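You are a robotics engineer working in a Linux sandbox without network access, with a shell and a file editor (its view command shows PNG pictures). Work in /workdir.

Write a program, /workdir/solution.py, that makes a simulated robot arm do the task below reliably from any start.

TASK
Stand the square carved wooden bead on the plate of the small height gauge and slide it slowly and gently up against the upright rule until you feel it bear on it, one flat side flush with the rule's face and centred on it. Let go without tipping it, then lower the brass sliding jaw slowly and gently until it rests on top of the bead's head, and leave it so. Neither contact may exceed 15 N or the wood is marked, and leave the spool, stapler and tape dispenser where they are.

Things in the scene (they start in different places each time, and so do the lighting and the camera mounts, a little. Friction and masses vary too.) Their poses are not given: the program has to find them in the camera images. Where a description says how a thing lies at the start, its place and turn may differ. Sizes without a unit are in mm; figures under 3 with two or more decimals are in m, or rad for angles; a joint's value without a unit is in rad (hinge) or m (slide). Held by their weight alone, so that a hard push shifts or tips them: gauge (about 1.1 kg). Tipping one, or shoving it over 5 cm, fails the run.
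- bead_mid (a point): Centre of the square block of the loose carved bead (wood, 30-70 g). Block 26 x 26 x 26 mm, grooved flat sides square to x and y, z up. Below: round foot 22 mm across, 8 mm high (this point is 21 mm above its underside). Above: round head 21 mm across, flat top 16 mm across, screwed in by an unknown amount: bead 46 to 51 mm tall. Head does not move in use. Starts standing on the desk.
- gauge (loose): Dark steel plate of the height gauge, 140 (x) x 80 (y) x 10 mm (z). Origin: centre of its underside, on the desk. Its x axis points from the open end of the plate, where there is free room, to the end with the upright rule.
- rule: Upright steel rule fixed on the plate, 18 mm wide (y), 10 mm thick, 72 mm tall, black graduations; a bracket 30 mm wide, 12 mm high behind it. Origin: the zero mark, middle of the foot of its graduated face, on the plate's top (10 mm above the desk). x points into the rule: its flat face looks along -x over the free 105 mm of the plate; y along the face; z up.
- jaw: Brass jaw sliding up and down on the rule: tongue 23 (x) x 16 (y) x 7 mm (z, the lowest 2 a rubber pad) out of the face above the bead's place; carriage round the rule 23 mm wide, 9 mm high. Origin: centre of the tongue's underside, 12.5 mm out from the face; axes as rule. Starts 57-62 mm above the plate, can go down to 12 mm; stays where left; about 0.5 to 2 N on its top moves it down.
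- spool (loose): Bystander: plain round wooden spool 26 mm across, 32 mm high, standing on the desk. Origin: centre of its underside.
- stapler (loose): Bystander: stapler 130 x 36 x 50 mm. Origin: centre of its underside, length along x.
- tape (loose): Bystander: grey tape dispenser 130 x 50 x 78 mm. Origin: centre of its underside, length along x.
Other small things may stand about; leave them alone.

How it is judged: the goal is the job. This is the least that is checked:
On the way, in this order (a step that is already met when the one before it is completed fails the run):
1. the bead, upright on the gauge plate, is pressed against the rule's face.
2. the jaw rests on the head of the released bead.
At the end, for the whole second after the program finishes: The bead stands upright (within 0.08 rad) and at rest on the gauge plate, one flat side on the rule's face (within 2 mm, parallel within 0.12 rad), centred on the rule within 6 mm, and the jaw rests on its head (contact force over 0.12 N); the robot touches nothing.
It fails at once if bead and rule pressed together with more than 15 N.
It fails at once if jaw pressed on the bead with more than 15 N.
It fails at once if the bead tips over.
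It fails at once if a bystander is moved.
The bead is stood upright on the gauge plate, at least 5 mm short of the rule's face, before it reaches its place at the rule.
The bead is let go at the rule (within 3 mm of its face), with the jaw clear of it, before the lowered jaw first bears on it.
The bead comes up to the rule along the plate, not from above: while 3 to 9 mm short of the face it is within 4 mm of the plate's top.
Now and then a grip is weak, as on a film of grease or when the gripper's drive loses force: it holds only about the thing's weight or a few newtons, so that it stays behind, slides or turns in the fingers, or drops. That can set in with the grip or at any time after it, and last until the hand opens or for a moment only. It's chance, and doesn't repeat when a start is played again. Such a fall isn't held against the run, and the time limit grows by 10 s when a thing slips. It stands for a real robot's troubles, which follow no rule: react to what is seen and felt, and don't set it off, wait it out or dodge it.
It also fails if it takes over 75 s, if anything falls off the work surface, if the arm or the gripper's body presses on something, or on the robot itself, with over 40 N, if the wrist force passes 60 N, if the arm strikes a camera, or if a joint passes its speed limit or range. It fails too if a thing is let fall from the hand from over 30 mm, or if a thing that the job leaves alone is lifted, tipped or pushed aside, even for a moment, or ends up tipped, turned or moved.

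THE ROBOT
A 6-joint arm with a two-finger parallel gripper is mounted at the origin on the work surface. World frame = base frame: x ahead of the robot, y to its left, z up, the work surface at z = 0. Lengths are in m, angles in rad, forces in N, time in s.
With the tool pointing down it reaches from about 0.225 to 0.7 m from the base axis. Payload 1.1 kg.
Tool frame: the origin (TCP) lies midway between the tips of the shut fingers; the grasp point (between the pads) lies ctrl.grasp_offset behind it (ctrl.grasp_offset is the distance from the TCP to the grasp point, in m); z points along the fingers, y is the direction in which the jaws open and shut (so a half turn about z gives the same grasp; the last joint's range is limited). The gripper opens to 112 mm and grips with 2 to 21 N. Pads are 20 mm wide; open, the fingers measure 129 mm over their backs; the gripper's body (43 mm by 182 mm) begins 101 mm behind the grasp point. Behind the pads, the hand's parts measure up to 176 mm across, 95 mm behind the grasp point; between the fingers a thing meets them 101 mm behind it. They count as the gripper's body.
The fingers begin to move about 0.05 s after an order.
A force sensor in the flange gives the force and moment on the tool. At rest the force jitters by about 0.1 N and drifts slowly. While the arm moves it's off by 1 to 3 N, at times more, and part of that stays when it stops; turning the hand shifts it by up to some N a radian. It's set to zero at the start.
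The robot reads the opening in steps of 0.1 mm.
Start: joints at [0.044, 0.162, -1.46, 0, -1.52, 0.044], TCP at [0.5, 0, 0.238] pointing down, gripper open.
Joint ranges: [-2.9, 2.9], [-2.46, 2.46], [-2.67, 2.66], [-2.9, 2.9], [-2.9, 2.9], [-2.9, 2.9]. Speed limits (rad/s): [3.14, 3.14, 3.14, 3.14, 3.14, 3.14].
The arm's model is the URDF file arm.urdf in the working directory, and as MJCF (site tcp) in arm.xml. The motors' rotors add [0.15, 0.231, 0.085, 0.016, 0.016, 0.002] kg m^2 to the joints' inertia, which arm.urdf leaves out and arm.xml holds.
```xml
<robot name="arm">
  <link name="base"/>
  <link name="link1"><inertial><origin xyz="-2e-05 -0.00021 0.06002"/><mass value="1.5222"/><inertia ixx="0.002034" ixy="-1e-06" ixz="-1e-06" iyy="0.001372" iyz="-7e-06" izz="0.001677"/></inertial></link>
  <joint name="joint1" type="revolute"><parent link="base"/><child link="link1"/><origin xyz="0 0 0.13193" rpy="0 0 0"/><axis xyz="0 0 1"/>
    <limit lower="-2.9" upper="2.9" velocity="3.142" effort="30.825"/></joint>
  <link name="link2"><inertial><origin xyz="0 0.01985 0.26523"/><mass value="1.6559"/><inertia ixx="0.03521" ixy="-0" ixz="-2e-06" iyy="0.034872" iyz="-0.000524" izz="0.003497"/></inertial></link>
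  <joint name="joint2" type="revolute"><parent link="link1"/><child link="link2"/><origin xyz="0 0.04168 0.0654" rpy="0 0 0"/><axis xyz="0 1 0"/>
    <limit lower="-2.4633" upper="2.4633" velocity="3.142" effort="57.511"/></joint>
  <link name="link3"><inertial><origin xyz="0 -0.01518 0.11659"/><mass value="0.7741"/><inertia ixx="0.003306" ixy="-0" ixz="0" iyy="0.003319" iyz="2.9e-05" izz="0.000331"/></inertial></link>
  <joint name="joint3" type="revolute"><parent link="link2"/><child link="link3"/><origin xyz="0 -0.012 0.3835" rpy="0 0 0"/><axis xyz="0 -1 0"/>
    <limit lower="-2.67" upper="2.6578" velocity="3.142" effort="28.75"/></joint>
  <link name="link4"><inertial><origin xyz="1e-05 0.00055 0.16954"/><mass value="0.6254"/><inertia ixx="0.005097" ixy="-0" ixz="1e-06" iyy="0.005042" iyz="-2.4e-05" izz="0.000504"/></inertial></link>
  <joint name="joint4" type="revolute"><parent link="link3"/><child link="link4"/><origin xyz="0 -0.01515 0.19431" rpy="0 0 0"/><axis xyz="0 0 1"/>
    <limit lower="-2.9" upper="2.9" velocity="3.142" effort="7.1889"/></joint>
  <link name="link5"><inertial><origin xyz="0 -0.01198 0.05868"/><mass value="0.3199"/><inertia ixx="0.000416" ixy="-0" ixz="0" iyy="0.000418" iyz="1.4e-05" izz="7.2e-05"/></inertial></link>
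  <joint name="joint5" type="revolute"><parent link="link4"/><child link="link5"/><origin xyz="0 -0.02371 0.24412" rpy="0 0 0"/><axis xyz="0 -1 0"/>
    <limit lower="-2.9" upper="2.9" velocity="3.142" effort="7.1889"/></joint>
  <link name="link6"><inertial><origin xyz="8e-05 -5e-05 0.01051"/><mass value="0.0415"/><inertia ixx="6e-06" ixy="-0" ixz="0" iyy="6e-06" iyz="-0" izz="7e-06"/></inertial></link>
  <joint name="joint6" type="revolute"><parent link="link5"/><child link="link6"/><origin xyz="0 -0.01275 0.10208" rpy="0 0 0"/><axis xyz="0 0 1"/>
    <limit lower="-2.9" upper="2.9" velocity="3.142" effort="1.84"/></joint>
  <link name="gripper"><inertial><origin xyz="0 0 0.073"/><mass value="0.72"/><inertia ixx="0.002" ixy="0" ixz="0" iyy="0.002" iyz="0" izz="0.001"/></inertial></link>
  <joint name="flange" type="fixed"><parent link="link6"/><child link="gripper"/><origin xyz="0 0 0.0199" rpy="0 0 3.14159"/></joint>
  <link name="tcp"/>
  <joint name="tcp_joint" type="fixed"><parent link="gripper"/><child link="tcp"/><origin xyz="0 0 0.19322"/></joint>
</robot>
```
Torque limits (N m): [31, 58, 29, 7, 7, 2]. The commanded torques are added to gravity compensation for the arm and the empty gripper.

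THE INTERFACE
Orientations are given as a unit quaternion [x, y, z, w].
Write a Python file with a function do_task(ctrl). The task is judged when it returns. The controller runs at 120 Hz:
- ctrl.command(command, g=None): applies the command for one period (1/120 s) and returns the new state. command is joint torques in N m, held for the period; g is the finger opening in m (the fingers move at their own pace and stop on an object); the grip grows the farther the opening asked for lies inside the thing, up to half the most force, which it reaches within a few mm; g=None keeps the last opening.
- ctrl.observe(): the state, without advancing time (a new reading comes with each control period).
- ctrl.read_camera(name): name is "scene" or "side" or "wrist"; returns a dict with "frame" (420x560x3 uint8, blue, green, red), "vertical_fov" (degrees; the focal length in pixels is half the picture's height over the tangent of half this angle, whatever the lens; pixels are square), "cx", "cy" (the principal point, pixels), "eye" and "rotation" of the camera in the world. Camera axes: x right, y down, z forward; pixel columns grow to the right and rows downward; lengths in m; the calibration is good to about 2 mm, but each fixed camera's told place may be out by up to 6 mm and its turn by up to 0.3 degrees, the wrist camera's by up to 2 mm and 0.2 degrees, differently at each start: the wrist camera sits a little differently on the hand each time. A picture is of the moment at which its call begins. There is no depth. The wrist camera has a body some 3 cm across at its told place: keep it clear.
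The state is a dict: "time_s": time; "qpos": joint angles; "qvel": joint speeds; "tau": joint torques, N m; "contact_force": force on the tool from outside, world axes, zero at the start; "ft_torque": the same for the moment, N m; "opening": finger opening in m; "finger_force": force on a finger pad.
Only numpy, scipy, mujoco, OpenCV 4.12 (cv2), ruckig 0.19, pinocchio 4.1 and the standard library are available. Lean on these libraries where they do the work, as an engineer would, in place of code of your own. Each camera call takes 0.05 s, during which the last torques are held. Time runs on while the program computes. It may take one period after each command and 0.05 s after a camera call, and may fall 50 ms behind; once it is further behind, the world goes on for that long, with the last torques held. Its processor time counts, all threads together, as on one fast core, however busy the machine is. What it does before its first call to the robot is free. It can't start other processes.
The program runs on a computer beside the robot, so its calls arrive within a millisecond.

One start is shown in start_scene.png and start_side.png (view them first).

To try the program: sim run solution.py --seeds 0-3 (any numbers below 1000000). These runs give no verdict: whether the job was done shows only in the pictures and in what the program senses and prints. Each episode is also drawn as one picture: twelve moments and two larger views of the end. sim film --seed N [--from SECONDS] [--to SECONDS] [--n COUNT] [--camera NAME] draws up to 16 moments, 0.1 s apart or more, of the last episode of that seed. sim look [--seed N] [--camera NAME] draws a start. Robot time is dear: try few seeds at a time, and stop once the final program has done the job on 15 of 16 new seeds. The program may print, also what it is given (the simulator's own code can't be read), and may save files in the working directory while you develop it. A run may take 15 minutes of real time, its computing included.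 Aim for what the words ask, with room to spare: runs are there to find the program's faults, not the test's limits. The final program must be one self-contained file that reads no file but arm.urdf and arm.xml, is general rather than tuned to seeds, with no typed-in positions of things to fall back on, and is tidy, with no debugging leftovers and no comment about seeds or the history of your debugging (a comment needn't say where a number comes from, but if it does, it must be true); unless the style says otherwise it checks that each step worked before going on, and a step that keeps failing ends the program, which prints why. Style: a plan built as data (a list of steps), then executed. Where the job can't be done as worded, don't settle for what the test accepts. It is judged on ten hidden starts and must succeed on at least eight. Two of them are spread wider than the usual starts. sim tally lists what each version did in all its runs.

View /workdir/start_scene.png

View /workdir/start_side.png

```bash
cd /workdir; ls -la; cat arm.xml; sim --help; nproc; which python python3; python3 -V
```

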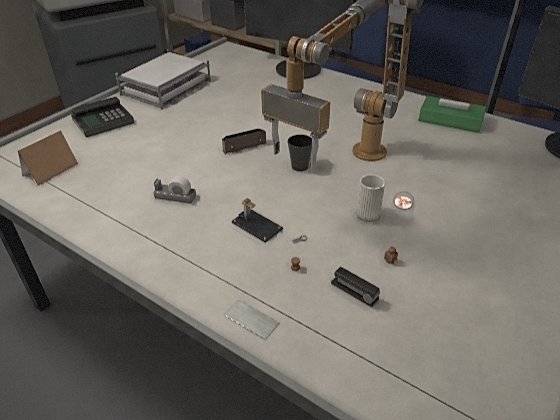

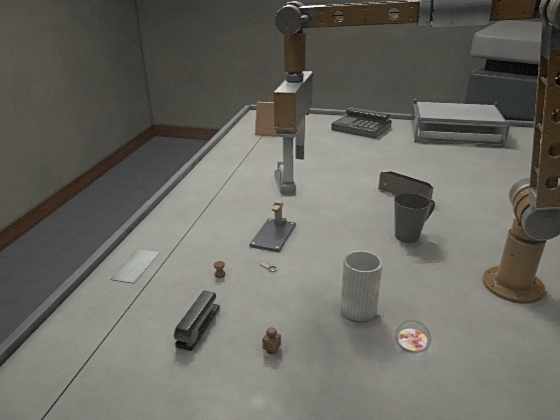

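```text
total 632
drwxr-xr-x  3 agent agent   4096 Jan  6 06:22 .
drwxr-xr-x 23 root  root    4096 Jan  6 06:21 ..
-rw-r--r--  1 agent agent   3012 Jan  1  1970 arm.urdf
-rw-r--r--  1 agent agent   2055 Jan  1  1970 arm.xml
drwxr-xr-x  2 agent agent   4096 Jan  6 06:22 pics
-rw-r--r--  1 agent agent 329285 Jan  1  1970 start_scene.png
-rw-r--r--  1 agent agent 293155 Jan  1  1970 start_side.png
<mujoco model="arm">
  <compiler angle="radian" eulerseq="XYZ"/>
  <worldbody>
    <body name="link1" pos="0 0 0.13193" euler="0 0 0">
      <joint name="joint1" axis="0 0 1" range="-2.9 2.9" armature="0.15"/>
      <inertial pos="-2e-05 -0.00021 0.06002" mass="1.5222" fullinertia="0.002034 0.001372 0.001677 -1e-06 -1e-06 -7e-06"/>
      <body name="link2" pos="0 0.04168 0.0654" euler="0 0 0">
        <joint name="joint2" axis="0 1 0" range="-2.4633 2.4633" armature="0.231"/>
        <inertial pos="0 0.01985 0.26523" mass="1.6559" fullinertia="0.03521 0.034872 0.003497 -0 -2e-06 -0.000524"/>
        <body name="link3" pos="0 -0.012 0.3835" euler="0 0 0">
          <joint name="joint3" axis="0 -1 0" range="-2.67 2.6578" armature="0.0853"/>
          <inertial pos="0 -0.01518 0.11659" mass="0.7741" fullinertia="0.003306 0.003319 0.000331 -0 0 2.9e-05"/>
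          <body name="link4" pos="0 -0.01515 0.19431" euler="0 0 0">
            <joint name="joint4" axis="0 0 1" range="-2.9 2.9" armature="0.0164"/>
            <inertial pos="1e-05 0.00055 0.16954" mass="0.6254" fullinertia="0.005097 0.005042 0.000504 -0 1e-06 -2.4e-05"/>
            <body name="link5" pos="0 -0.02371 0.24412" euler="0 0 0">
              <joint name="joint5" axis="0 -1 0" range="-2.9 2.9" armature="0.016"/>
              <inertial pos="0 -0.01198 0.05868" mass="0.3199" fullinertia="0.000416 0.000418 7.2e-05 -0 0 1.4e-05"/>
              <body name="link6" pos="0 -0.01275 0.10208" euler="0 0 0">
                <joint name="joint6" axis="0 0 1" range="-2.9 2.9" armature="0.00227"/>
                <inertial pos="8e-05 -5e-05 0.01051" mass="0.0415" fullinertia="6e-06 6e-06 7e-06 -0 0 -0"/>
                <body name="gripper" pos="0 0 0.0199" euler="0 0 3.14159">
                  <inertial pos="0 0 0.073" mass="0.72" diaginertia="0.002 0.002 0.001"/>
                  <site name="tcp" pos="0 0 0.19322"/>
                </body>
              </body>
            </body>
          </body>
        </body>
      </body>
    </body>
  </worldbody>
</mujoco>usage: sim [-h] {run,look,film,tally} ...

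positional arguments:
  {run,look,film,tally}

options:
  -h, --help            show this help message and exit
4
/bin/python
/bin/python3
Python 3.13.15
```

```bash
cd /workdir; sim run --help; sim look --help; sim film --help; sim tally; for s in 0 1 2 3 4 5; do sim look --seed $s; done; sim look --seed 0 --camera wrist; ls pics
```

```text
usage: sim run [-h] [--seeds SEEDS] [--film] program

positional arguments:
  program

options:
  -h, --help     show this help message and exit
  --seeds SEEDS
  --film
usage: sim look [-h] [--seed SEED] [--camera CAMERA]

options:
  -h, --help       show this help message and exit
  --seed SEED
  --camera CAMERA
usage: sim film [-h] [--seed SEED] [--from START] [--to STOP] [--n N]
                [--camera CAMERA]

options:
  -h, --help       show this help message and exit
  --seed SEED
  --from START
  --to STOP
  --n N
  --camera CAMERA
no runs yet
picture: /workdir/pics/look_1.png
picture: /workdir/pics/look_2.png
picture: /workdir/pics/look_3.png
picture: /workdir/pics/look_4.png
picture: /workdir/pics/look_5.png
picture: /workdir/pics/look_6.png
picture: /workdir/pics/look_7.png
look_1.png
look_2.png
look_3.png
look_4.png
look_5.png
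look_6.png
look_7.png
```

```bash
cd /workdir/pics; python -c "
import cv2,numpy as np
I=[cv2.imread(f'look_{i}.png') for i in range(1,8)]
print([i.shape for i in I])
cv2.imwrite('m.png',np.vstack([np.hstack(I[0:3]),np.hstack(I[3:6])]))"
```

View /workdir/pics/m.png

View /workdir/pics/look_7.png

```text
[(420, 560, 3), (420, 560, 3), (420, 560, 3), (420, 560, 3), (420, 560, 3), (420, 560, 3), (420, 560, 3)]
```

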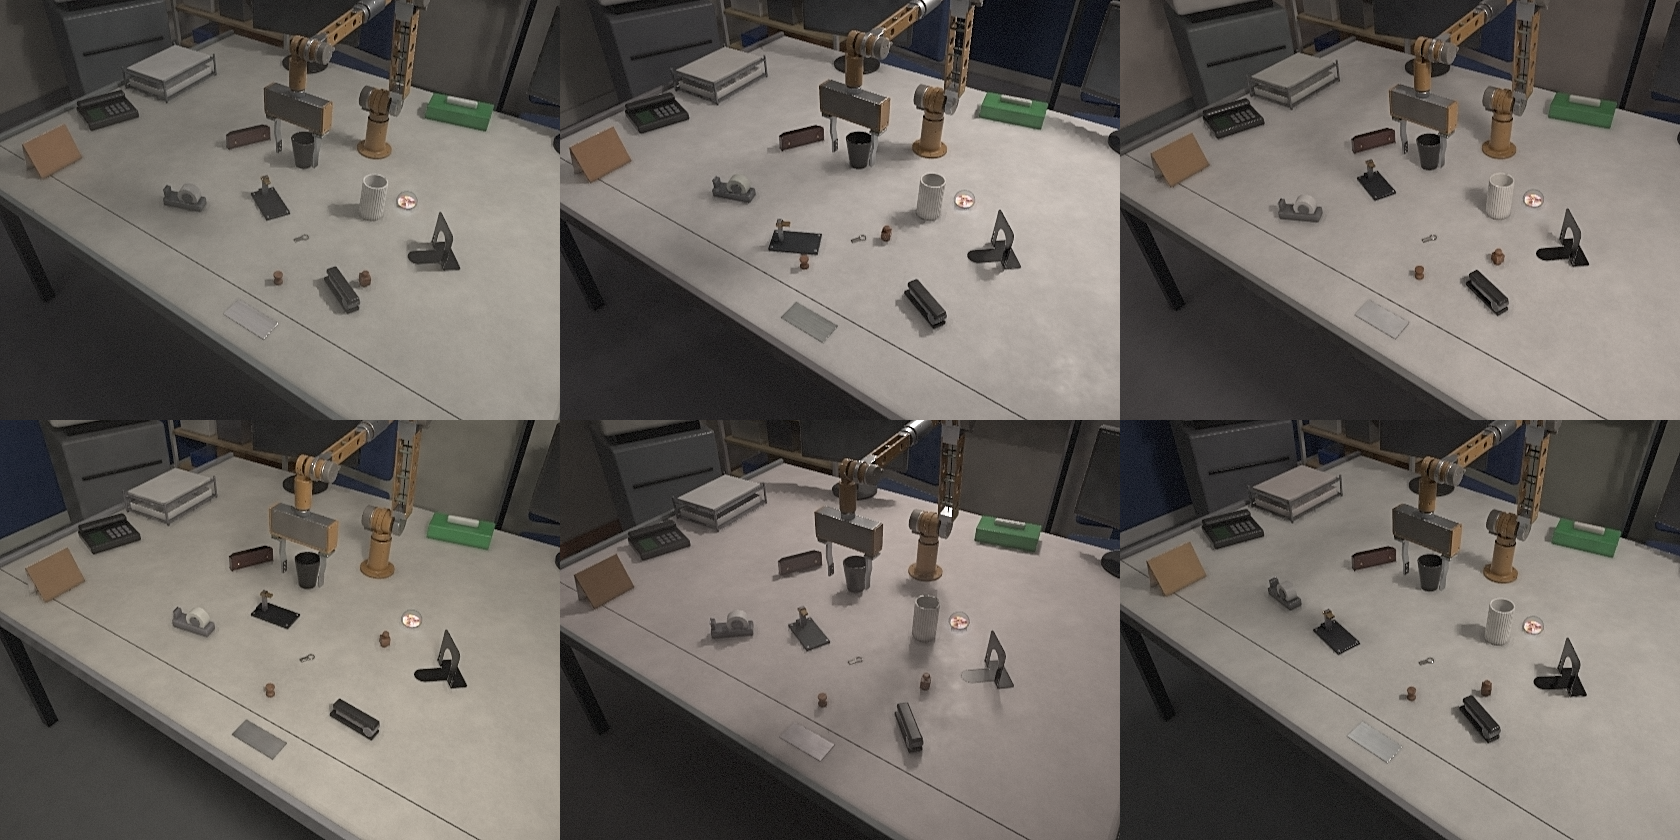

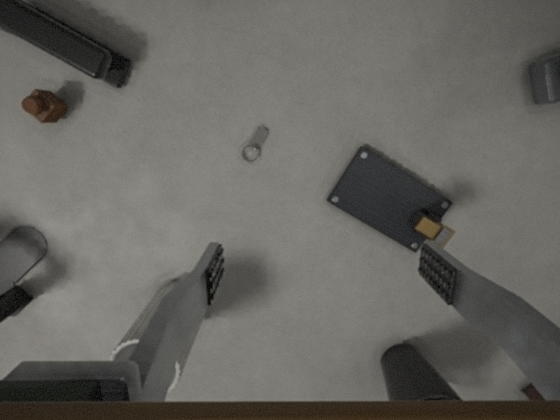

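```bash
mkdir -p /workdir/dev; cd /workdir; cat > dev/probe1.py <<'E'
import numpy as np, mujoco, cv2, pickle, time, os
from scipy.spatial.transform import Rotation as Rot
np.set_printoptions(precision=4,suppress=True,linewidth=160)
m=mujoco.MjModel.from_xml_path('arm.xml'); d=mujoco.MjData(m)
DT=1/120
def fk(q):
    d.qpos[:]=q; mujoco.mj_kinematics(m,d); mujoco.mj_comPos(m,d)
    J=np.zeros((6,6)); mujoco.mj_jacSite(m,d,J[:3],J[3:],0)
    return d.site_xpos[0].copy(), d.site_xmat[0].reshape(3,3).copy(),J
def ik(p,R,q):
    q=q.copy()
    for i in range(50):
        a,b,J=fk(q); e=np.r_[p-a,Rot.from_matrix(R@b.T).as_rotvec()]
        if np.abs(e).max()<1e-7:break
        q+=np.clip(np.linalg.solve(J,e),-.3,.3)
    return q
def do_task(c):
    s=c.observe(); print(s,c.grasp_offset, [a for a in dir(c) if a[0]!='_'])
    q=np.array(s['qpos']); p,R0,_=fk(q); print(p,R0)
    shots=[];log=[]
    for n in ['scene','side','wrist']:
        k=c.read_camera(n); print(n,{a:b for a,b in k.items() if a!='frame'}); shots.append((n,k,c.observe()))
    print('cam in tool',R0.T@(np.array(k['eye'])-p))
    I=np.zeros(6); qd=q.copy()
    def step(qd,vd,ad,g=None):
        nonlocal s
        q=np.array(s['qpos']);v=np.array(s['qvel'])
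        d.qpos[:]=q;d.qvel[:]=vd;mujoco.mj_forward(m,d);M=np.zeros((6,6));mujoco.mj_fullM(m,M,d.qM) if hasattr(d,'qM') else None
        b=d.qfrc_bias.copy();d.qvel[:]=0;mujoco.mj_forward(m,d);b-=d.qfrc_bias
        w=25
        I[:]+=(qd-q)*DT
        tau=M@(ad+w*w*(qd-q)+2*w*.9*(vd-v)+w*w*4*I)+b
        s=c.command(tau,g)
        log.append(np.r_[s['time_s'],qd,vd,ad,s['qpos'],s['qvel'],tau,s['tau'],s['contact_force'],s['ft_torque'],s['opening'],s['finger_force']])
    def go(p,yaw,T,g=None):
        nonlocal qd
        q1=ik(np.array(p),Rot.from_euler('z',yaw).as_matrix()@R0,qd);n=int(T/DT)
        for i in range(1,n+1):
            u=i/n;D=q1-qd
            step(qd+D*(10*u**3-15*u**4+6*u**5),D*(30*u**2-60*u**3+30*u**4)/T,D*(60*u-180*u**2+120*u**3)/T/T,g)
        qd=q1
        for i in range(60):step(qd,0*qd,0*qd,g)
        print(s['time_s'],fk(s['qpos'])[0]-p,qd-s['qpos'],s['contact_force'])
        shots.append(('wrist',c.read_camera('wrist'),c.observe()))
    s=c.observe()
    go([.45,.15,.24],0,1.2);go([.45,-.15,.24],0,1.5);go([.45,-.15,.15],0,1.2);go([.45,-.15,.15],-1.2,1.5);go([.45,.2,.15],0,2);go([.45,.2,.15],1,1.2,0.0);go([.45,.2,.16],1,2,0.05)
    pickle.dump((shots,np.array(log)),open('dev/p1.pkl','wb'))
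E
sim run dev/probe1.py --seeds 0
```

```text
seed 0: stopped at 0.15 s: the program stopped with an error, or used up its computing time (0.15 s)
  peaks (forces smoothed over 0.04 s; joint_speed as a share of its limit): {'wrist_N': 0.8, 'joint_speed': 0.01}
  printed:
    Traceback (most recent call last):
      File "/workdir/dev/probe1.py", line 46, in do_task
        go([.45,.15,.24],0,1.2);go([.45,-.15,.24],0,1.5);go([.45,-.15,.15],0,1.2);go([.45,-.15,.15],-1.2,1.5);go([.45,.2,.15],0,2);go([.45,.2,.15],1,1.2,0.0);go([.45,.2,.16],1,2,0.05)
        ~~^^^^^^^^^^^^^^^^^^^^^
      File "/workdir/dev/probe1.py", line 40, in go
        step(qd+D*(10*u**3-15*u**4+6*u**5),D*(30*u**2-60*u**3+30*u**4)/T,D*(60*u-180*u**2+120*u**3)/T/T,g)
        ~~~~^^^^^^^^^^^^^^^^^^^^^^^^^^^^^^^^^^^^^^^^^^^^^^^^^^^^^^^^^^^^^^^^^^^^^^^^^^^^^^^^^^^^^^^^^^^^^^
      File "/workdir/dev/probe1.py", line 28, in step
        d.qpos[:]=q;d.qvel[:]=vd;mujoco.mj_forward(m,d);M=np.zeros((6,6));mujoco.mj_fullM(m,M,d.qM) if hasattr(d,'qM') else None
                                                                          ~~~~~~~~~~~~~~~^^^^^^^^^^
    TypeError: mj_fullM(): incompatible function arguments. The following argument types are supported:
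        1. (m: mujoco._structs.MjModel, d: mujoco._structs.MjData, dst: typing.Annotated[numpy.typing.NDArray[numpy.float64], "[m, n]", "flags.writeable", "flags.c_contiguous"]) -> None
    
    Invoked with: <mujoco._structs.MjModel object at 0x7fd932139cb0>, array([[0., 0., 0., 0., 0., 0.],
           [0., 0., 0., 0., 0., 0.],
           [0., 0., 0., 0., 0., 0.],
           [0., 0., 0., 0., 0., 0.],
           [0., 0., 0., 0., 0., 0.],
           [0., 0., 0., 0., 0., 0.]]), array([ 0.5838,  1.0349, -0.0301,  0.434 , -0.3182,  0.0038,  0.0497, -0.0171,  0.0187,  0.0816,  0.0474, -0.0003,  0.0353,  0.0268,  0.0035,  0.0033, -0.    ,
            0.0001, -0.    ,  0.    , -0.001 ])
    {'time_s': 0.0, 'qpos': array([ 0.0436,  0.1646, -1.4663,  0.0029, -1.5172,  0.0437]), 'qvel': array([ 0.0009, -0.0005, -0.0017, -0.0007, -0.0014, -0.0001]), 'tau': array([ 0.0085, -9.8555,  7.6847, -0.4485, -0.0224,  0.0042]), 'contact_force': array([0., 0., 0.]), 'ft_torque': array([-0.0001, -0.0007,  0.0004]), 'finger_force': 0.0, 'opening': 0.111617} 0.0115 ['MotionError', 'command', 'grasp_offset', 'observe', 'read_camera']
    [0.4989 0.0007 0.234 ] [[ 1.     -0.0002 -0.0066]
     [-0.0002 -1.      0.0026]
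     [-0.0066 -0.0026 -1.    ]]
    scene {'vertical_fov': 46.057376653563175, 'cx': 285.4653289842834, 'cy': 215.07519637055395, 'eye': array([1.4243, 0.6369, 1.0085]), 'rotation': array([ 0.4107,  0.8115, -0.3689, -0.1917])}
    side {'vertical_fov': 47.33872177811375, 'cx': 275.7817845240903, 'cy': 218.45179005489047, 'eye': array([0.3129, 0.9539, 0.6313]), 'rotation': array([-0.1142,  0.8558, -0.5013,  0.057 ])}
    wrist {'vertical_fov': 66.20423796597231, 'cx': 280.6508452665963, 'cy': 207.66276750750808, 'eye': array([0.5736, 0.0228, 0.4076]), 'rotation': array([-0.701 ,  0.701 ,  0.094 , -0.0913])}
    cam in tool [ 0.0736 -0.0225 -0.174 ]
1 run
```

```bash
cd /workdir; sed -i 's/mujoco.mj_fullM(m,M,d.qM) if .*/mujoco.mj_fullM(m,d,M)/' dev/probe1.py; sim run dev/probe1.py --seeds 0
```

```text
seed 0: ran (15.9 s)
  peaks (forces smoothed over 0.04 s; joint_speed as a share of its limit): {'wrist_N': 1.21, 'joint_speed': 0.55}
  printed:
    {'time_s': 0.0, 'qpos': array([ 0.0436,  0.1646, -1.4663,  0.0029, -1.5172,  0.0437]), 'qvel': array([ 0.0009, -0.0005, -0.0017, -0.0007, -0.0014, -0.0001]), 'tau': array([ 0.0085, -9.8555,  7.6847, -0.4485, -0.0224,  0.0042]), 'contact_force': array([0., 0., 0.]), 'ft_torque': array([-0.0001, -0.0007,  0.0004]), 'finger_force': 0.0, 'opening': 0.111617} 0.0115 ['MotionError', 'command', 'grasp_offset', 'observe', 'read_camera']
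    [0.4989 0.0007 0.234 ] [[ 1.     -0.0002 -0.0066]
     [-0.0002 -1.      0.0026]
     [-0.0066 -0.0026 -1.    ]]
    scene {'vertical_fov': 46.057376653563175, 'cx': 285.4653289842834, 'cy': 215.07519637055395, 'eye': array([1.4243, 0.6369, 1.0085]), 'rotation': array([ 0.4107,  0.8115, -0.3689, -0.1917])}
    side {'vertical_fov': 47.33872177811375, 'cx': 275.7817845240903, 'cy': 218.45179005489047, 'eye': array([0.3129, 0.9539, 0.6313]), 'rotation': array([-0.1142,  0.8558, -0.5013,  0.057 ])}
    wrist {'vertical_fov': 66.20423796597231, 'cx': 280.6508452665963, 'cy': 207.66276750750808, 'eye': array([0.5736, 0.0228, 0.4076]), 'rotation': array([-0.701 ,  0.701 ,  0.094 , -0.0913])}
    cam in tool [ 0.0736 -0.0225 -0.174 ]
    1.85 [-0.0003 -0.0003  0.    ] [-0.0004 -0.      0.0001  0.0011  0.001  -0.0182] [ 0.5444  0.0737 -0.3639]
    3.9 [0.0002 0.0004 0.    ] [ 0.0008  0.0013  0.0012 -0.0026 -0.0019  0.0171] [-0.3921  0.2036 -0.7574]
    5.65 [ 0.0006 -0.0003 -0.0002] [ 0.0001  0.0001  0.0007  0.0001 -0.0028 -0.0003] [-0.6606  0.1263  0.0065]
    7.7 [-0.0004  0.      0.0001] [-0.0001 -0.0002 -0.0003  0.0005  0.0016 -0.0111] [ 5.4253 -4.8725 -0.8129]
    10.25 [ 0.0001 -0.0002 -0.    ] [-0.0004 -0.      0.0001  0.0013  0.0001  0.0082] [-0.4688 -0.7763 -0.0058]
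    12.0 [-0.0001  0.0001 -0.    ] [ 0.0001  0.      0.     -0.0006 -0.      0.0147] [-5.8052 -2.3954 -0.9763]
    14.55 [-0.     -0.0001  0.0001] [-0.0004 -0.     -0.0001  0.0007  0.0003 -0.0013] [-6.6467 -1.7438 -0.7357]
seed 0 drawn, picture: /workdir/pics/film_2_0.png
1 run
```

```bash
cd /workdir; python -c "
import pickle,cv2,numpy as np
np.set_printoptions(precision=4,suppress=True,linewidth=160)
S,L=pickle.load(open('dev/p1.pkl','rb'))
I=[k['frame'] for n,k,s in S[1:]]
cv2.imwrite('pics/m.png',np.vstack([np.hstack(I[i:i+3]) for i in (0,3,6)]))
for n,k,s in S: print(k['eye'],s['opening'],s['finger_force'],s['ft_torque'])
try:
  import matplotlib; print('mpl')
except Exception as e: print(e)
t=L[:,0];qd=L[:,1:7];vd=L[:,7:13];ad=L[:,13:19];q=L[:,19:25];v=L[:,25:31];tau=L[:,31:37];
for i in range(0,len(t),20): print(t[i].round(2),(qd-q)[i]*1000,vd[i],tau[i],L[i,43:46], L[i,49])
"
```

View /workdir/pics/m.png

View /workdir/pics/film_2_0.png

```text
[1.4243 0.6369 1.0085] 0.111617 0.0 [-0.0083 -0.0077 -0.0049]
[0.3129 0.9539 0.6313] 0.111617 0.0 [ 0.0051  0.0124 -0.0042]
[0.5736 0.0228 0.4076] 0.111617 0.0 [0.007  0.0056 0.0006]
[0.525  0.1707 0.4135] 0.111617 0.0 [ 0.0077 -0.0237  0.0024]
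[ 0.5242 -0.1267  0.4139] 0.111617 0.0 [0.0242 0.0276 0.0067]
[ 0.525  -0.1281  0.3236] 0.111617 0.0 [-0.0018  0.0045  0.0051]
[ 0.4968 -0.2122  0.3236] 0.111617 0.0 [-0.1701 -0.1844 -0.0529]
[0.5246 0.2227 0.3236] 0.111617 0.0 [-0.021   0.0063  0.0068]
[0.4708 0.2751 0.3237] 0.00041699999999999994 0.0 [-0.0806  0.199   0.0526]
[0.4718 0.2749 0.3337] 0.050039999999999994 0.0 [-0.0643  0.2203  0.0574]
No module named 'matplotlib'
0.16 [-0.0995 -0.261   0.4264 -0.094   0.0252 -0.0536] [ 0.0004 -0.0001 -0.0001  0.     -0.      0.0004] [ 0.0689 -0.2556  0.1393  0.0013  0.0028  0.0002] [-0.6251  0.1589 -0.8121] 0.111617
0.32 [ 1.32   -1.4133 -1.4686  0.1286  0.1387  3.8957] [ 0.1246 -0.0256 -0.0232  0.0007 -0.0019  0.1246] [ 1.6309 -1.4094 -0.3485  0.2294 -0.1189  0.0285] [-0.3023 -0.8661  0.7078] 0.111617
0.49 [-2.5361 -3.6407 -6.8012  0.3165  4.2945 22.1929] [ 0.3331 -0.0684 -0.062   0.002  -0.0051  0.333 ] [ 1.5359 -2.2767 -1.6254  0.2621 -0.1816  0.0895] [ 0.2177 -0.189   0.042 ] 0.111617
0.66 [-4.0269 -1.5098 -3.6829  0.7     4.2446 23.6472] [ 0.4788 -0.0983 -0.0891  0.0028 -0.0074  0.4787] [ 1.2224 -2.2571 -1.381   0.2299 -0.1273  0.1229] [-0.6895  0.1871 -0.2511] 0.111617
0.82 [-4.9737 -0.0857 -0.9878  1.072   2.957  10.5938] [ 0.4864 -0.0998 -0.0905  0.0029 -0.0075  0.4862] [ 0.7408 -2.1205 -1.3397  0.1838 -0.0876  0.1225] [-1.0798 -0.7413 -0.1793] 0.111617
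0.99 [-2.5574  0.3728  0.1117  0.6659  1.8317  0.112 ] [ 0.3523 -0.0723 -0.0655  0.0021 -0.0054  0.3522] [ 0.3587 -1.7903 -1.3415  0.1352 -0.0434  0.103 ] [ 0.1403  0.5928 -1.0721] 0.111617
1.16 [ -0.6843   0.2282   0.2214   0.8583   1.2892 -14.1848] [ 0.1447 -0.0297 -0.0269  0.0009 -0.0022  0.1446] [-0.0084 -1.7102 -1.3177  0.0921 -0.0207  0.0628] [ 0.1671 -0.0624 -0.466 ] 0.111617
1.32 [ -0.1228  -0.0235   0.0694   0.9769   1.073  -18.3602] [ 0.0033 -0.0007 -0.0006  0.     -0.0001  0.0033] [ 0.435  -1.9304 -1.2021  0.1703  0.0062  0.0357] [ 0.0605 -0.4574 -0.182 ] 0.111617
1.49 [ -0.3668  -0.0571   0.0602   1.0383   1.0978 -18.2447] [ 0.  0. -0.  0. -0.  0.] [ 0.4732 -1.9995 -1.2036  0.1883  0.0182  0.0117] [ 0.2282 -0.4116 -0.2694] 0.111617
1.66 [ -0.3604  -0.0377   0.0831   1.0163   1.0274 -18.2955] [ 0.  0. -0.  0. -0.  0.] [ 0.4816 -1.9227 -1.2044  0.2063  0.0408 -0.0131] [ 0.4206 -0.2645 -0.1163] 0.111617
1.82 [ -0.3864   0.0079   0.0438   0.9876   1.0391 -18.2994] [ 0.  0. -0.  0. -0.  0.] [ 0.4565 -1.8787 -1.2011  0.215   0.0629 -0.0381] [ 0.3969 -0.2849 -0.1096] 0.111617
2.04 [ -2.1451  -0.001    0.117    0.7925   1.0428 -15.2524] [-0.0937  0.0002  0.0002 -0.0006 -0.0002 -0.0937] [-1.7109 -1.7609 -1.1917 -0.0903  0.0678 -0.058 ] [ 0.3637  0.9781 -0.8883] 0.111617
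2.21 [  0.6918   0.0775   0.0944   0.6222   0.9174 -12.7402] [-0.3418  0.0007  0.0006 -0.0022 -0.0008 -0.3417] [-1.9063 -1.6499 -1.2211 -0.1128  0.0755 -0.0906] [-2.4216  1.3251 -0.3712] 0.111617
2.38 [  3.9294   0.2303   0.2586   0.1798   0.7601 -16.3438] [-0.6001  0.0012  0.001  -0.0038 -0.0015 -0.5999] [-1.9693 -1.6557 -1.1729 -0.1339  0.0769 -0.1313] [-1.5043  0.7727 -0.4709] 0.111617
2.54 [  5.9534   0.4272   0.5068  -0.503    0.3537 -16.7166] [-0.7679  0.0016  0.0013 -0.0049 -0.0019 -0.7677] [-1.6049 -1.5323 -1.1402 -0.1056  0.0819 -0.1622] [-2.0709  0.5453 -0.2665] 0.111617
2.71 [  6.948    0.735    0.6966  -1.2928   0.0574 -11.2941] [-0.7913  0.0016  0.0014 -0.005  -0.0019 -0.7911] [-1.0371 -1.3083 -1.0907 -0.0512  0.1014 -0.1721] [ 0.019   1.7068 -1.9055] 0.111617
2.88 [ 6.0649  0.9806  0.9026 -1.5755 -0.5549  1.9555] [-0.6633  0.0014  0.0011 -0.0042 -0.0016 -0.6631] [-0.8948 -0.8634 -1.0553 -0.0556  0.119  -0.1513] [ 0.6858 -0.114  -0.6132] 0.111617
3.04 [ 3.3309  1.1592  1.0763 -2.0074 -1.5991 18.3004] [-0.4237  0.0009  0.0007 -0.0027 -0.001  -0.4235] [-0.0323 -0.5579 -0.9586  0.0409  0.1315 -0.1034] [-0.2902  0.4226  0.8227] 0.111617
3.21 [ 1.7142  1.293   1.1749 -2.3633 -1.8663 23.7257] [-0.1592  0.0003  0.0003 -0.001  -0.0004 -0.1591] [ 0.1775 -0.2569 -0.8712  0.0337  0.1393 -0.0602] [-0.6671 -0.3992 -0.6622] 0.111617
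3.38 [ 0.7774  1.3137  1.1661 -2.5236 -1.8981 23.7498] [-0.0034  0.      0.     -0.     -0.     -0.0034] [-0.4036  0.3101 -0.9027 -0.0817  0.1349 -0.0295] [-0.649   0.3461 -0.521 ] 0.111617
3.54 [ 0.6923  1.332   1.1997 -2.5704 -1.9087 23.7419] [-0.  0. -0.  0. -0. -0.] [-0.524   0.6065 -0.85   -0.1364  0.1299  0.0029] [-0.5971  0.5971 -0.4096] 0.111617
3.71 [ 0.7653  1.3214  1.2033 -2.5892 -1.9324 23.7307] [-0.  0. -0.  0. -0. -0.] [-0.4375  0.9773 -0.7909 -0.1589  0.1291  0.0343] [-0.6738  0.5743 -0.6771] 0.111617
3.88 [ 0.7499  1.3189  1.1331 -2.6027 -1.8946 18.7723] [-0.  0. -0.  0. -0. -0.] [-0.4232  1.232  -0.7507 -0.198   0.1202  0.0481] [-0.384   0.452  -0.4646] 0.111617
4.09 [ 0.7182  1.293  -0.2515 -2.5306 -0.2083  7.5875] [-0.      0.0099 -0.0455  0.      0.0554 -0.    ] [-0.3159  2.7214 -1.8434 -0.1661  0.176   0.0435] [-0.3434  0.7705  0.0552] 0.111617
4.26 [ 0.7814  0.0744  0.1479 -2.5793  0.6726  2.4855] [-0.      0.0333 -0.1529  0.      0.1862 -0.0001] [-0.2266  2.2514 -1.6185 -0.206   0.2599  0.0409] [ 0.5038 -0.833   0.6726] 0.111617
4.42 [ 0.7898 -0.5389  1.0153 -2.5771  0.8202  0.1611] [-0.      0.0523 -0.2399  0.      0.2922 -0.0002] [-0.1658  2.1789 -1.6031 -0.236   0.3062  0.039 ] [-0.8061  0.3276 -0.0836] 0.111617
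4.59 [ 0.7593 -0.4996  1.6031 -1.478  -0.0005 -0.2098] [-0.      0.0566 -0.2596  0.      0.3162 -0.0002] [ 0.0253  1.9857 -1.392  -0.2195  0.3083  0.0379] [ 0.1962  0.0831 -0.8567] 0.111617
4.76 [ 0.7506 -0.1064  1.5361 -1.1718 -1.2821 -0.2262] [-0.      0.0442 -0.2028  0.      0.2469 -0.0002] [ 0.1614  1.7928 -1.1862 -0.2257  0.2601  0.0369] [-0.2007 -0.592  -0.4789] 0.111617
4.92 [ 0.7659  0.292   1.1517 -1.1335 -2.4248 -0.2649] [-0.      0.0212 -0.0974  0.      0.1186 -0.0001] [ 0.2658  1.7454 -1.0826 -0.2318  0.1802  0.0356] [ 0.0393  0.5129 -0.2472] 0.111617
5.09 [ 0.7784  0.4589  0.675  -1.1041 -2.9033 -0.3173] [-0.      0.002  -0.009   0.      0.0109 -0.    ] [ 0.3597  2.0424 -1.3385 -0.2195  0.1053  0.0351] [-0.2334  0.1209 -0.3088] 0.111617
5.26 [ 0.7627  0.4947  0.6081 -1.1586 -2.8403 -0.2495] [-0.  0. -0.  0. -0. -0.] [ 0.5296  2.1211 -1.2757 -0.2141  0.0985  0.0339] [-0.377  -0.1853  0.1828] 0.111617
5.42 [ 0.7185  0.1418  0.6272 -1.122  -2.7762 -0.3045] [-0.  0. -0.  0. -0. -0.] [ 0.5174  1.9661 -1.1795 -0.2384  0.0596  0.0335] [-0.4084 -0.131   0.0488] 0.111617
5.59 [ 0.1364  0.1705  0.6506 -0.3442 -2.7789 -0.2759] [-0.  0. -0.  0. -0. -0.] [ 0.5567  1.9162 -1.1366 -0.2183  0.0141  0.0333] [-0.7778  0.0628 -0.0705] 0.111617
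5.81 [ 0.0936  0.0715  0.5658  0.3614 -2.7982  2.3967] [-0.0004 -0.0003 -0.0003  0.0006  0.0005  0.1072] [ 0.5534  2.0069 -1.135  -0.2068 -0.025   0.0554] [-0.1201  0.337  -0.263 ] 0.111617
5.98 [-0.1196  0.001   0.4622  0.6859 -2.5468 12.8665] [-0.0018 -0.0017 -0.0017  0.0028  0.0023  0.5354] [ 0.5101  1.8058 -1.1379 -0.1878 -0.0776  0.1163] [ 0.3418 -0.3016  0.4654] 0.111617
6.14 [-0.5169 -0.493   0.0289  1.343  -2.0076 25.8683] [-0.0035 -0.0033 -0.0033  0.0055  0.0043  1.0309] [ 0.3024  1.4676 -1.1191 -0.1792 -0.113   0.1953] [0.4176 0.0709 0.1843] 0.111617
6.31 [-1.2246 -1.1791 -0.628   2.4184 -1.1577 30.1358] [-0.0047 -0.0045 -0.0044  0.0074  0.0058  1.3883] [-0.0614  0.8728 -1.1872 -0.1718 -0.1649  0.2596] [ 0.8979 -1.3058 -0.2364] 0.111617
6.48 [-2.0409 -1.9138 -1.3985  3.7296  1.4074 20.6551] [-0.0051 -0.0048 -0.0047  0.0079  0.0063  1.4896] [-0.5241  0.1603 -1.236  -0.1645 -0.1403  0.2834] [ 2.7443 -1.4945  0.1317] 0.111617
6.64 [-2.3437 -2.6572 -2.1177  4.9644  3.0098 -4.9487] [-0.0045 -0.0042 -0.0042  0.0069  0.0055  1.3043] [-0.5892 -0.6641 -1.3983 -0.0928 -0.1461  0.2361] [ 4.9107 -3.2905 -0.0313] 0.111617
6.81 [ -1.1657  -3.2713  -2.121    5.9228   3.8623 -25.2679] [-0.003  -0.0029 -0.0028  0.0047  0.0037  0.8891] [-0.5234 -1.8695 -1.2183 -0.0084 -0.1104  0.1741] [ 5.1781 -5.025  -0.6516] 0.111617
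6.98 [ -0.9314  -2.5327  -1.6732   6.5022   4.2441 -41.367 ] [-0.0013 -0.0013 -0.0012  0.0021  0.0016  0.3883] [-0.3789 -2.0446 -1.1978  0.104  -0.0455  0.0901] [ 5.1171 -4.9798 -0.0223] 0.111617
7.14 [ -1.1324  -1.1971  -0.8367   6.681    4.4021 -44.5016] [-0.0001 -0.0001 -0.0001  0.0002  0.0001  0.0334] [-0.4128 -1.9517 -1.2255  0.1958  0.028   0.0312] [ 5.1458 -5.0597 -0.0521] 0.111617
7.31 [ -1.0956  -0.6005  -0.6333   5.776    4.4003 -43.8079] [-0.  0. -0.  0. -0.  0.] [-0.5356 -1.941  -1.307   0.2281  0.0886 -0.025 ] [ 5.4882 -5.2803 -0.556 ] 0.111617
7.48 [ -0.8816  -0.4284  -0.6796   2.9732   4.387  -36.341 ] [-0.  0. -0.  0. -0.  0.] [-0.5474 -2.0081 -1.281   0.2243  0.1614 -0.0561] [ 5.5873 -5.4814 -0.8336] 0.111617
7.64 [ -0.2382  -0.4492  -0.6692   0.9407   2.513  -16.7851] [-0.  0. -0.  0. -0.  0.] [-0.565  -2.0837 -1.3776  0.218   0.1353 -0.0524] [ 5.6087 -4.9976 -0.7133] 0.111617
7.86 [ 1.1711  0.3083  0.077  -1.8432  0.1903 -1.7528] [ 0.0291  0.0019  0.0022 -0.0001 -0.0004 -0.0181] [ 0.6134 -1.8155 -1.223   0.2675  0.1585 -0.0461] [ 5.758  -5.1785 -0.0691] 0.111617
8.02 [ 2.1776  1.2131  1.2349 -6.2048 -1.7643 -0.4035] [ 0.156   0.0102  0.0116 -0.0003 -0.002  -0.0971] [ 1.3401 -1.1463 -1.0023  0.2565  0.1455 -0.0556] [ 4.7908 -5.5189 -1.3211] 0.111617
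8.19 [-0.4385  3.862   4.2005 -6.3764 -5.8613 -2.2705] [ 0.3284  0.0214  0.0243 -0.0007 -0.0042 -0.2043] [ 1.5202  0.6138 -0.4618  0.1892  0.1382 -0.0704] [ 4.6208 -4.4908 -0.06  ] 0.111617
8.36 [ -2.2428   7.0489   9.28    -6.4987 -11.9819  -4.3694] [ 0.4969  0.0323  0.0368 -0.0011 -0.0064 -0.3091] [ 1.6162  2.0662  1.1779  0.0694  0.1448 -0.0865] [ 4.1041 -7.0821 -0.0854] 0.111617
8.52 [ -3.7067   4.4652   7.829   -6.7093 -10.26    -4.5874] [ 0.6248  0.0407  0.0463 -0.0014 -0.008  -0.3888] [ 1.4946  1.9127  1.3161 -0.0622  0.0381 -0.0992] [ 3.7471 -1.9667 -1.6097] 0.111617
8.69 [ -4.4801   1.9069   3.652   -7.0217 -14.6359  -2.9675] [ 0.6885  0.0448  0.051  -0.0015 -0.0088 -0.4284] [ 1.2554  2.0158  1.1347 -0.1936 -0.2274 -0.106 ] [ 3.4099 -3.2463 -0.4733] 0.111617
8.86 [-5.319   0.6521  1.4313 -4.3959 -6.2376  0.8554] [ 0.6771  0.0441  0.0502 -0.0015 -0.0087 -0.4213] [ 0.9508  1.9854  1.1853 -0.2368 -0.1961 -0.1035] [ 1.711  -1.6609 -2.5625] 0.111617
9.02 [-5.5465 -0.0373  0.2273 -0.7645 -1.7534  6.9453] [ 0.5923  0.0386  0.0439 -0.0013 -0.0076 -0.3686] [ 1.0753  1.9151  1.2492 -0.1799 -0.1658 -0.0892] [ 1.7147 -1.7173  0.9415] 0.111617
9.19 [-3.0289 -0.2351 -0.1153 -0.3022 -0.1824  6.8045] [ 0.4492  0.0292  0.0333 -0.001  -0.0058 -0.2795] [ 0.449   1.7857  1.3494 -0.3025 -0.1521 -0.0764] [ 1.3522 -2.1487 -0.7602] 0.111617
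9.36 [-2.2764 -0.2016 -0.1138  0.7623  0.2142  8.4371] [ 0.2751  0.0179  0.0204 -0.0006 -0.0035 -0.1712] [ 0.1382  1.8261  1.3797 -0.3073 -0.1376 -0.0599] [ 0.7312  0.9483 -0.602 ] 0.111617
9.52 [-1.164  -0.0588 -0.0398  1.2228  0.0642  9.2903] [ 0.1106  0.0072  0.0082 -0.0002 -0.0014 -0.0688] [ 0.0767  2.09    1.2183 -0.291  -0.1498 -0.0447] [ 0.0831  0.1364 -0.8923] 0.111617
9.69 [-0.4081 -0.0386  0.1673  1.2291  0.0104  8.3808] [ 0.0089  0.0006  0.0007 -0.     -0.0001 -0.0055] [ 0.3795  2.0284  1.2833 -0.2295 -0.1396 -0.0347] [-0.1099 -0.5724 -0.4414] 0.111617
9.86 [-0.3886 -0.0134  0.1584  1.3067 -0.0229  8.2594] [ 0.  0. -0.  0. -0.  0.] [ 0.4992  1.9912  1.3249 -0.1936 -0.1378 -0.0235] [-0.5677 -0.8466 -0.4896] 0.111617
10.02 [-0.3916 -0.0299  0.06    1.2583  0.0948  8.2947] [ 0.  0. -0.  0. -0.  0.] [ 0.5002  1.9623  1.2978 -0.174  -0.1407 -0.0118] [-0.4168 -0.8542 -0.6417] 0.111617
10.19 [-0.3184  0.0313  0.099   1.2676  0.0141  8.2406] [ 0.  0. -0.  0. -0.  0.] [ 0.4887  2.0009  1.312  -0.1516 -0.1341 -0.0005] [-0.0283 -0.503  -0.0493] 0.111617
10.41 [-0.3119 -0.0425  0.0364  1.2961  0.0409  1.8854] [ 0.0007  0.0003  0.0002 -0.0011 -0.0003 -0.1677] [ 0.4146  2.0722  1.243  -0.1501 -0.1443 -0.0373] [-0.4595 -0.6939 -0.1514] 0.10786399999999999
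10.58 [ -0.0062   0.0797  -0.06     0.7059  -0.134  -29.8559] [ 0.0032  0.0012  0.001  -0.0051 -0.0015 -0.7757] [ 0.5972  2.1192  1.2665 -0.141  -0.1456 -0.1538] [-0.6068 -0.53    0.0732] 0.087292
10.74 [  0.2799  -0.0586  -0.0364  -0.4587  -0.0191 -41.4173] [ 0.0055  0.0021  0.0017 -0.0089 -0.0026 -1.3447] [ 0.575   1.9449  1.3038 -0.1891 -0.1349 -0.249 ] [-1.0631 -0.8146 -0.174 ] 0.064913
10.91 [  0.0271   0.0421  -0.0659  -1.8356   0.0546 -36.0291] [ 0.0064  0.0024  0.0019 -0.0103 -0.003  -1.553 ] [ 0.5287  2.1537  1.2726 -0.2347 -0.1394 -0.2944] [-1.8741 -1.0918 -0.883 ] 0.042672999999999996
11.08 [-0.0097 -0.0533  0.0317 -0.7568 -0.2412 -6.9861] [ 0.0054  0.002   0.0016 -0.0086 -0.0025 -1.3005] [ 0.5652  1.8275  1.4077 -0.2273 -0.132  -0.2517] [-5.2763 -0.9306 -1.8092] 0.020294
11.24 [ 0.0809 -0.014  -0.1169 -0.4264  0.2015 24.6037] [ 0.0029  0.0011  0.0009 -0.0047 -0.0014 -0.7094] [ 0.5255  2.0617  1.2248 -0.2191 -0.1456 -0.1561] [-6.3411 -1.5433 -0.7872] 0.0016679999999999998
11.41 [ 0.14    0.0155 -0.0244 -0.5586  0.105  48.5919] [ 0.0005  0.0002  0.0002 -0.0008 -0.0002 -0.1237] [ 0.5459  2.073   1.2533 -0.2141 -0.1368 -0.0551] [-6.2095 -2.7382 -1.0796] 0.00041699999999999994
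11.58 [ 0.1732  0.0306 -0.0415 -0.5724  0.0537 51.473 ] [ 0.  0. -0. -0. -0. -0.] [ 0.5568  2.1276  1.237  -0.2118 -0.1361  0.0035] [-6.4504 -2.2642 -0.7017] 0.00041699999999999994
11.74 [ 0.1759  0.0448 -0.0353 -0.6067  0.056  47.5295] [ 0.  0. -0. -0. -0. -0.] [ 0.5181  2.0802  1.2498 -0.2233 -0.1385  0.0553] [-6.1101 -2.7687 -0.6783] 0.00041699999999999994
11.91 [ 0.1758  0.0168  0.0271 -0.5272  0.0522 25.7917] [ 0.  0. -0. -0. -0. -0.] [ 0.5572  2.1724  1.2127 -0.2267 -0.1356  0.0568] [-5.6436 -2.281  -0.408 ] 0.00041699999999999994
12.12 [-0.1097  0.0409  0.0073 -0.6131  0.0599  4.7821] [ 0.     -0.0001  0.0003  0.     -0.0004 -0.    ] [ 0.5056  2.1084  1.2443 -0.243  -0.1354  0.0435] [-5.755  -2.3002 -0.6369] 0.00139
12.29 [-0.142  -0.0499  0.2128  0.6347 -0.2493  0.0393] [ 0.     -0.0011  0.0028  0.     -0.0038 -0.    ] [ 0.4986  1.9271  1.392  -0.2187 -0.141   0.0401] [-6.4307 -1.7784 -0.7936] 0.020433
12.46 [-0.1099 -0.3568 -0.3159  0.6757  0.3255 -1.1962] [ 0.     -0.0025  0.0064  0.     -0.0089 -0.    ] [ 0.5154  1.7334  1.3019 -0.2099 -0.1451  0.0383] [-6.6824 -1.5699 -0.7262] 0.042672999999999996
12.62 [-0.1177 -0.8419 -0.7603  0.6971  1.0086 -1.2444] [ 0.     -0.0039  0.0102  0.     -0.0142 -0.    ] [ 0.5726  1.3479  1.2518 -0.1931 -0.145   0.037 ] [-6.14   -1.6287 -0.7242] 0.049761999999999994
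12.79 [-0.0919 -1.6555 -1.2918  0.6999  1.7656 -1.3212] [ 0.     -0.0051  0.0133  0.     -0.0184 -0.    ] [ 0.5672  0.5439  1.2622 -0.1959 -0.1543  0.0353] [-5.9732 -1.1868 -0.9036] 0.050039999999999994
12.96 [-0.0904 -2.5522 -1.998   0.731   2.7489 -1.2671] [ 0.     -0.0057  0.015   0.     -0.0207 -0.    ] [ 0.5961 -0.5455  1.3274 -0.1981 -0.1429  0.0339] [-5.8412 -2.1246 -0.4524] 0.050039999999999994
13.12 [-0.1258 -3.4912 -2.8089  0.6496  3.9198 -1.2796] [ 0.     -0.0058  0.0151  0.     -0.0208 -0.    ] [ 0.5895 -1.8664  1.2588 -0.2019 -0.1542  0.0326] [-6.0916 -1.8993 -0.433 ] 0.050039999999999994
13.29 [-0.3356 -2.8299 -2.3042  0.6909  3.4428 -1.2589] [ 0.     -0.0052  0.0135  0.     -0.0187 -0.    ] [ 0.4927 -2.0755  1.2753 -0.2098 -0.1362  0.0311] [-6.3919 -2.3048 -1.2264] 0.050039999999999994
13.46 [-0.3886 -1.0689 -0.942   0.6854  1.5271 -1.2722] [ 0.     -0.0041  0.0106  0.     -0.0146 -0.    ] [ 0.4874 -2.1661  1.3843 -0.203  -0.1211  0.0295] [-7.095  -1.5407 -0.7194] 0.050039999999999994
13.62 [-0.3346 -0.3132 -0.3047  0.7031  0.5555 -1.2751] [ 0.     -0.0026  0.0068  0.     -0.0094 -0.    ] [ 0.3437 -1.9232  1.198  -0.2063 -0.1462  0.0283] [-6.769  -2.0381 -1.1335] 0.050039999999999994
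13.79 [-0.2993 -0.1382 -0.0542  0.6608  0.2912 -1.2244] [ 0.     -0.0012  0.0031  0.     -0.0043 -0.    ] [ 0.265  -2.1381  1.2908 -0.2087 -0.1357  0.0266] [-6.612  -2.1127 -1.0787] 0.050039999999999994
13.96 [-0.3236 -0.2436 -0.126   0.6904  0.3224 -1.2966] [ 0.     -0.0002  0.0005  0.     -0.0006 -0.    ] [ 0.2906 -2.1248  1.2793 -0.1986 -0.1318  0.0248] [-7.0275 -1.7951 -0.5812] 0.050039999999999994
14.12 [-0.3879 -0.009  -0.1353  0.6958  0.3467 -1.272 ] [ 0.  0. -0. -0. -0. -0.] [ 0.1794 -1.951   1.1843 -0.1942 -0.1321  0.0235] [-6.5593 -1.562  -0.9549] 0.050039999999999994
14.29 [-0.3213  0.0298 -0.134   0.7201  0.2533 -1.2587] [ 0.  0. -0. -0. -0. -0.] [ 0.1344 -2.0006  1.1549 -0.1893 -0.1345  0.0221] [-6.4617 -1.4349 -0.9063] 0.050039999999999994
14.46 [-0.3956  0.0434 -0.1228  0.6694  0.3345 -1.2734] [ 0.  0. -0. -0. -0. -0.] [ 0.0417 -1.9088  1.149  -0.1931 -0.1225  0.0203] [-6.4543 -1.879  -0.8797] 0.050039999999999994
```

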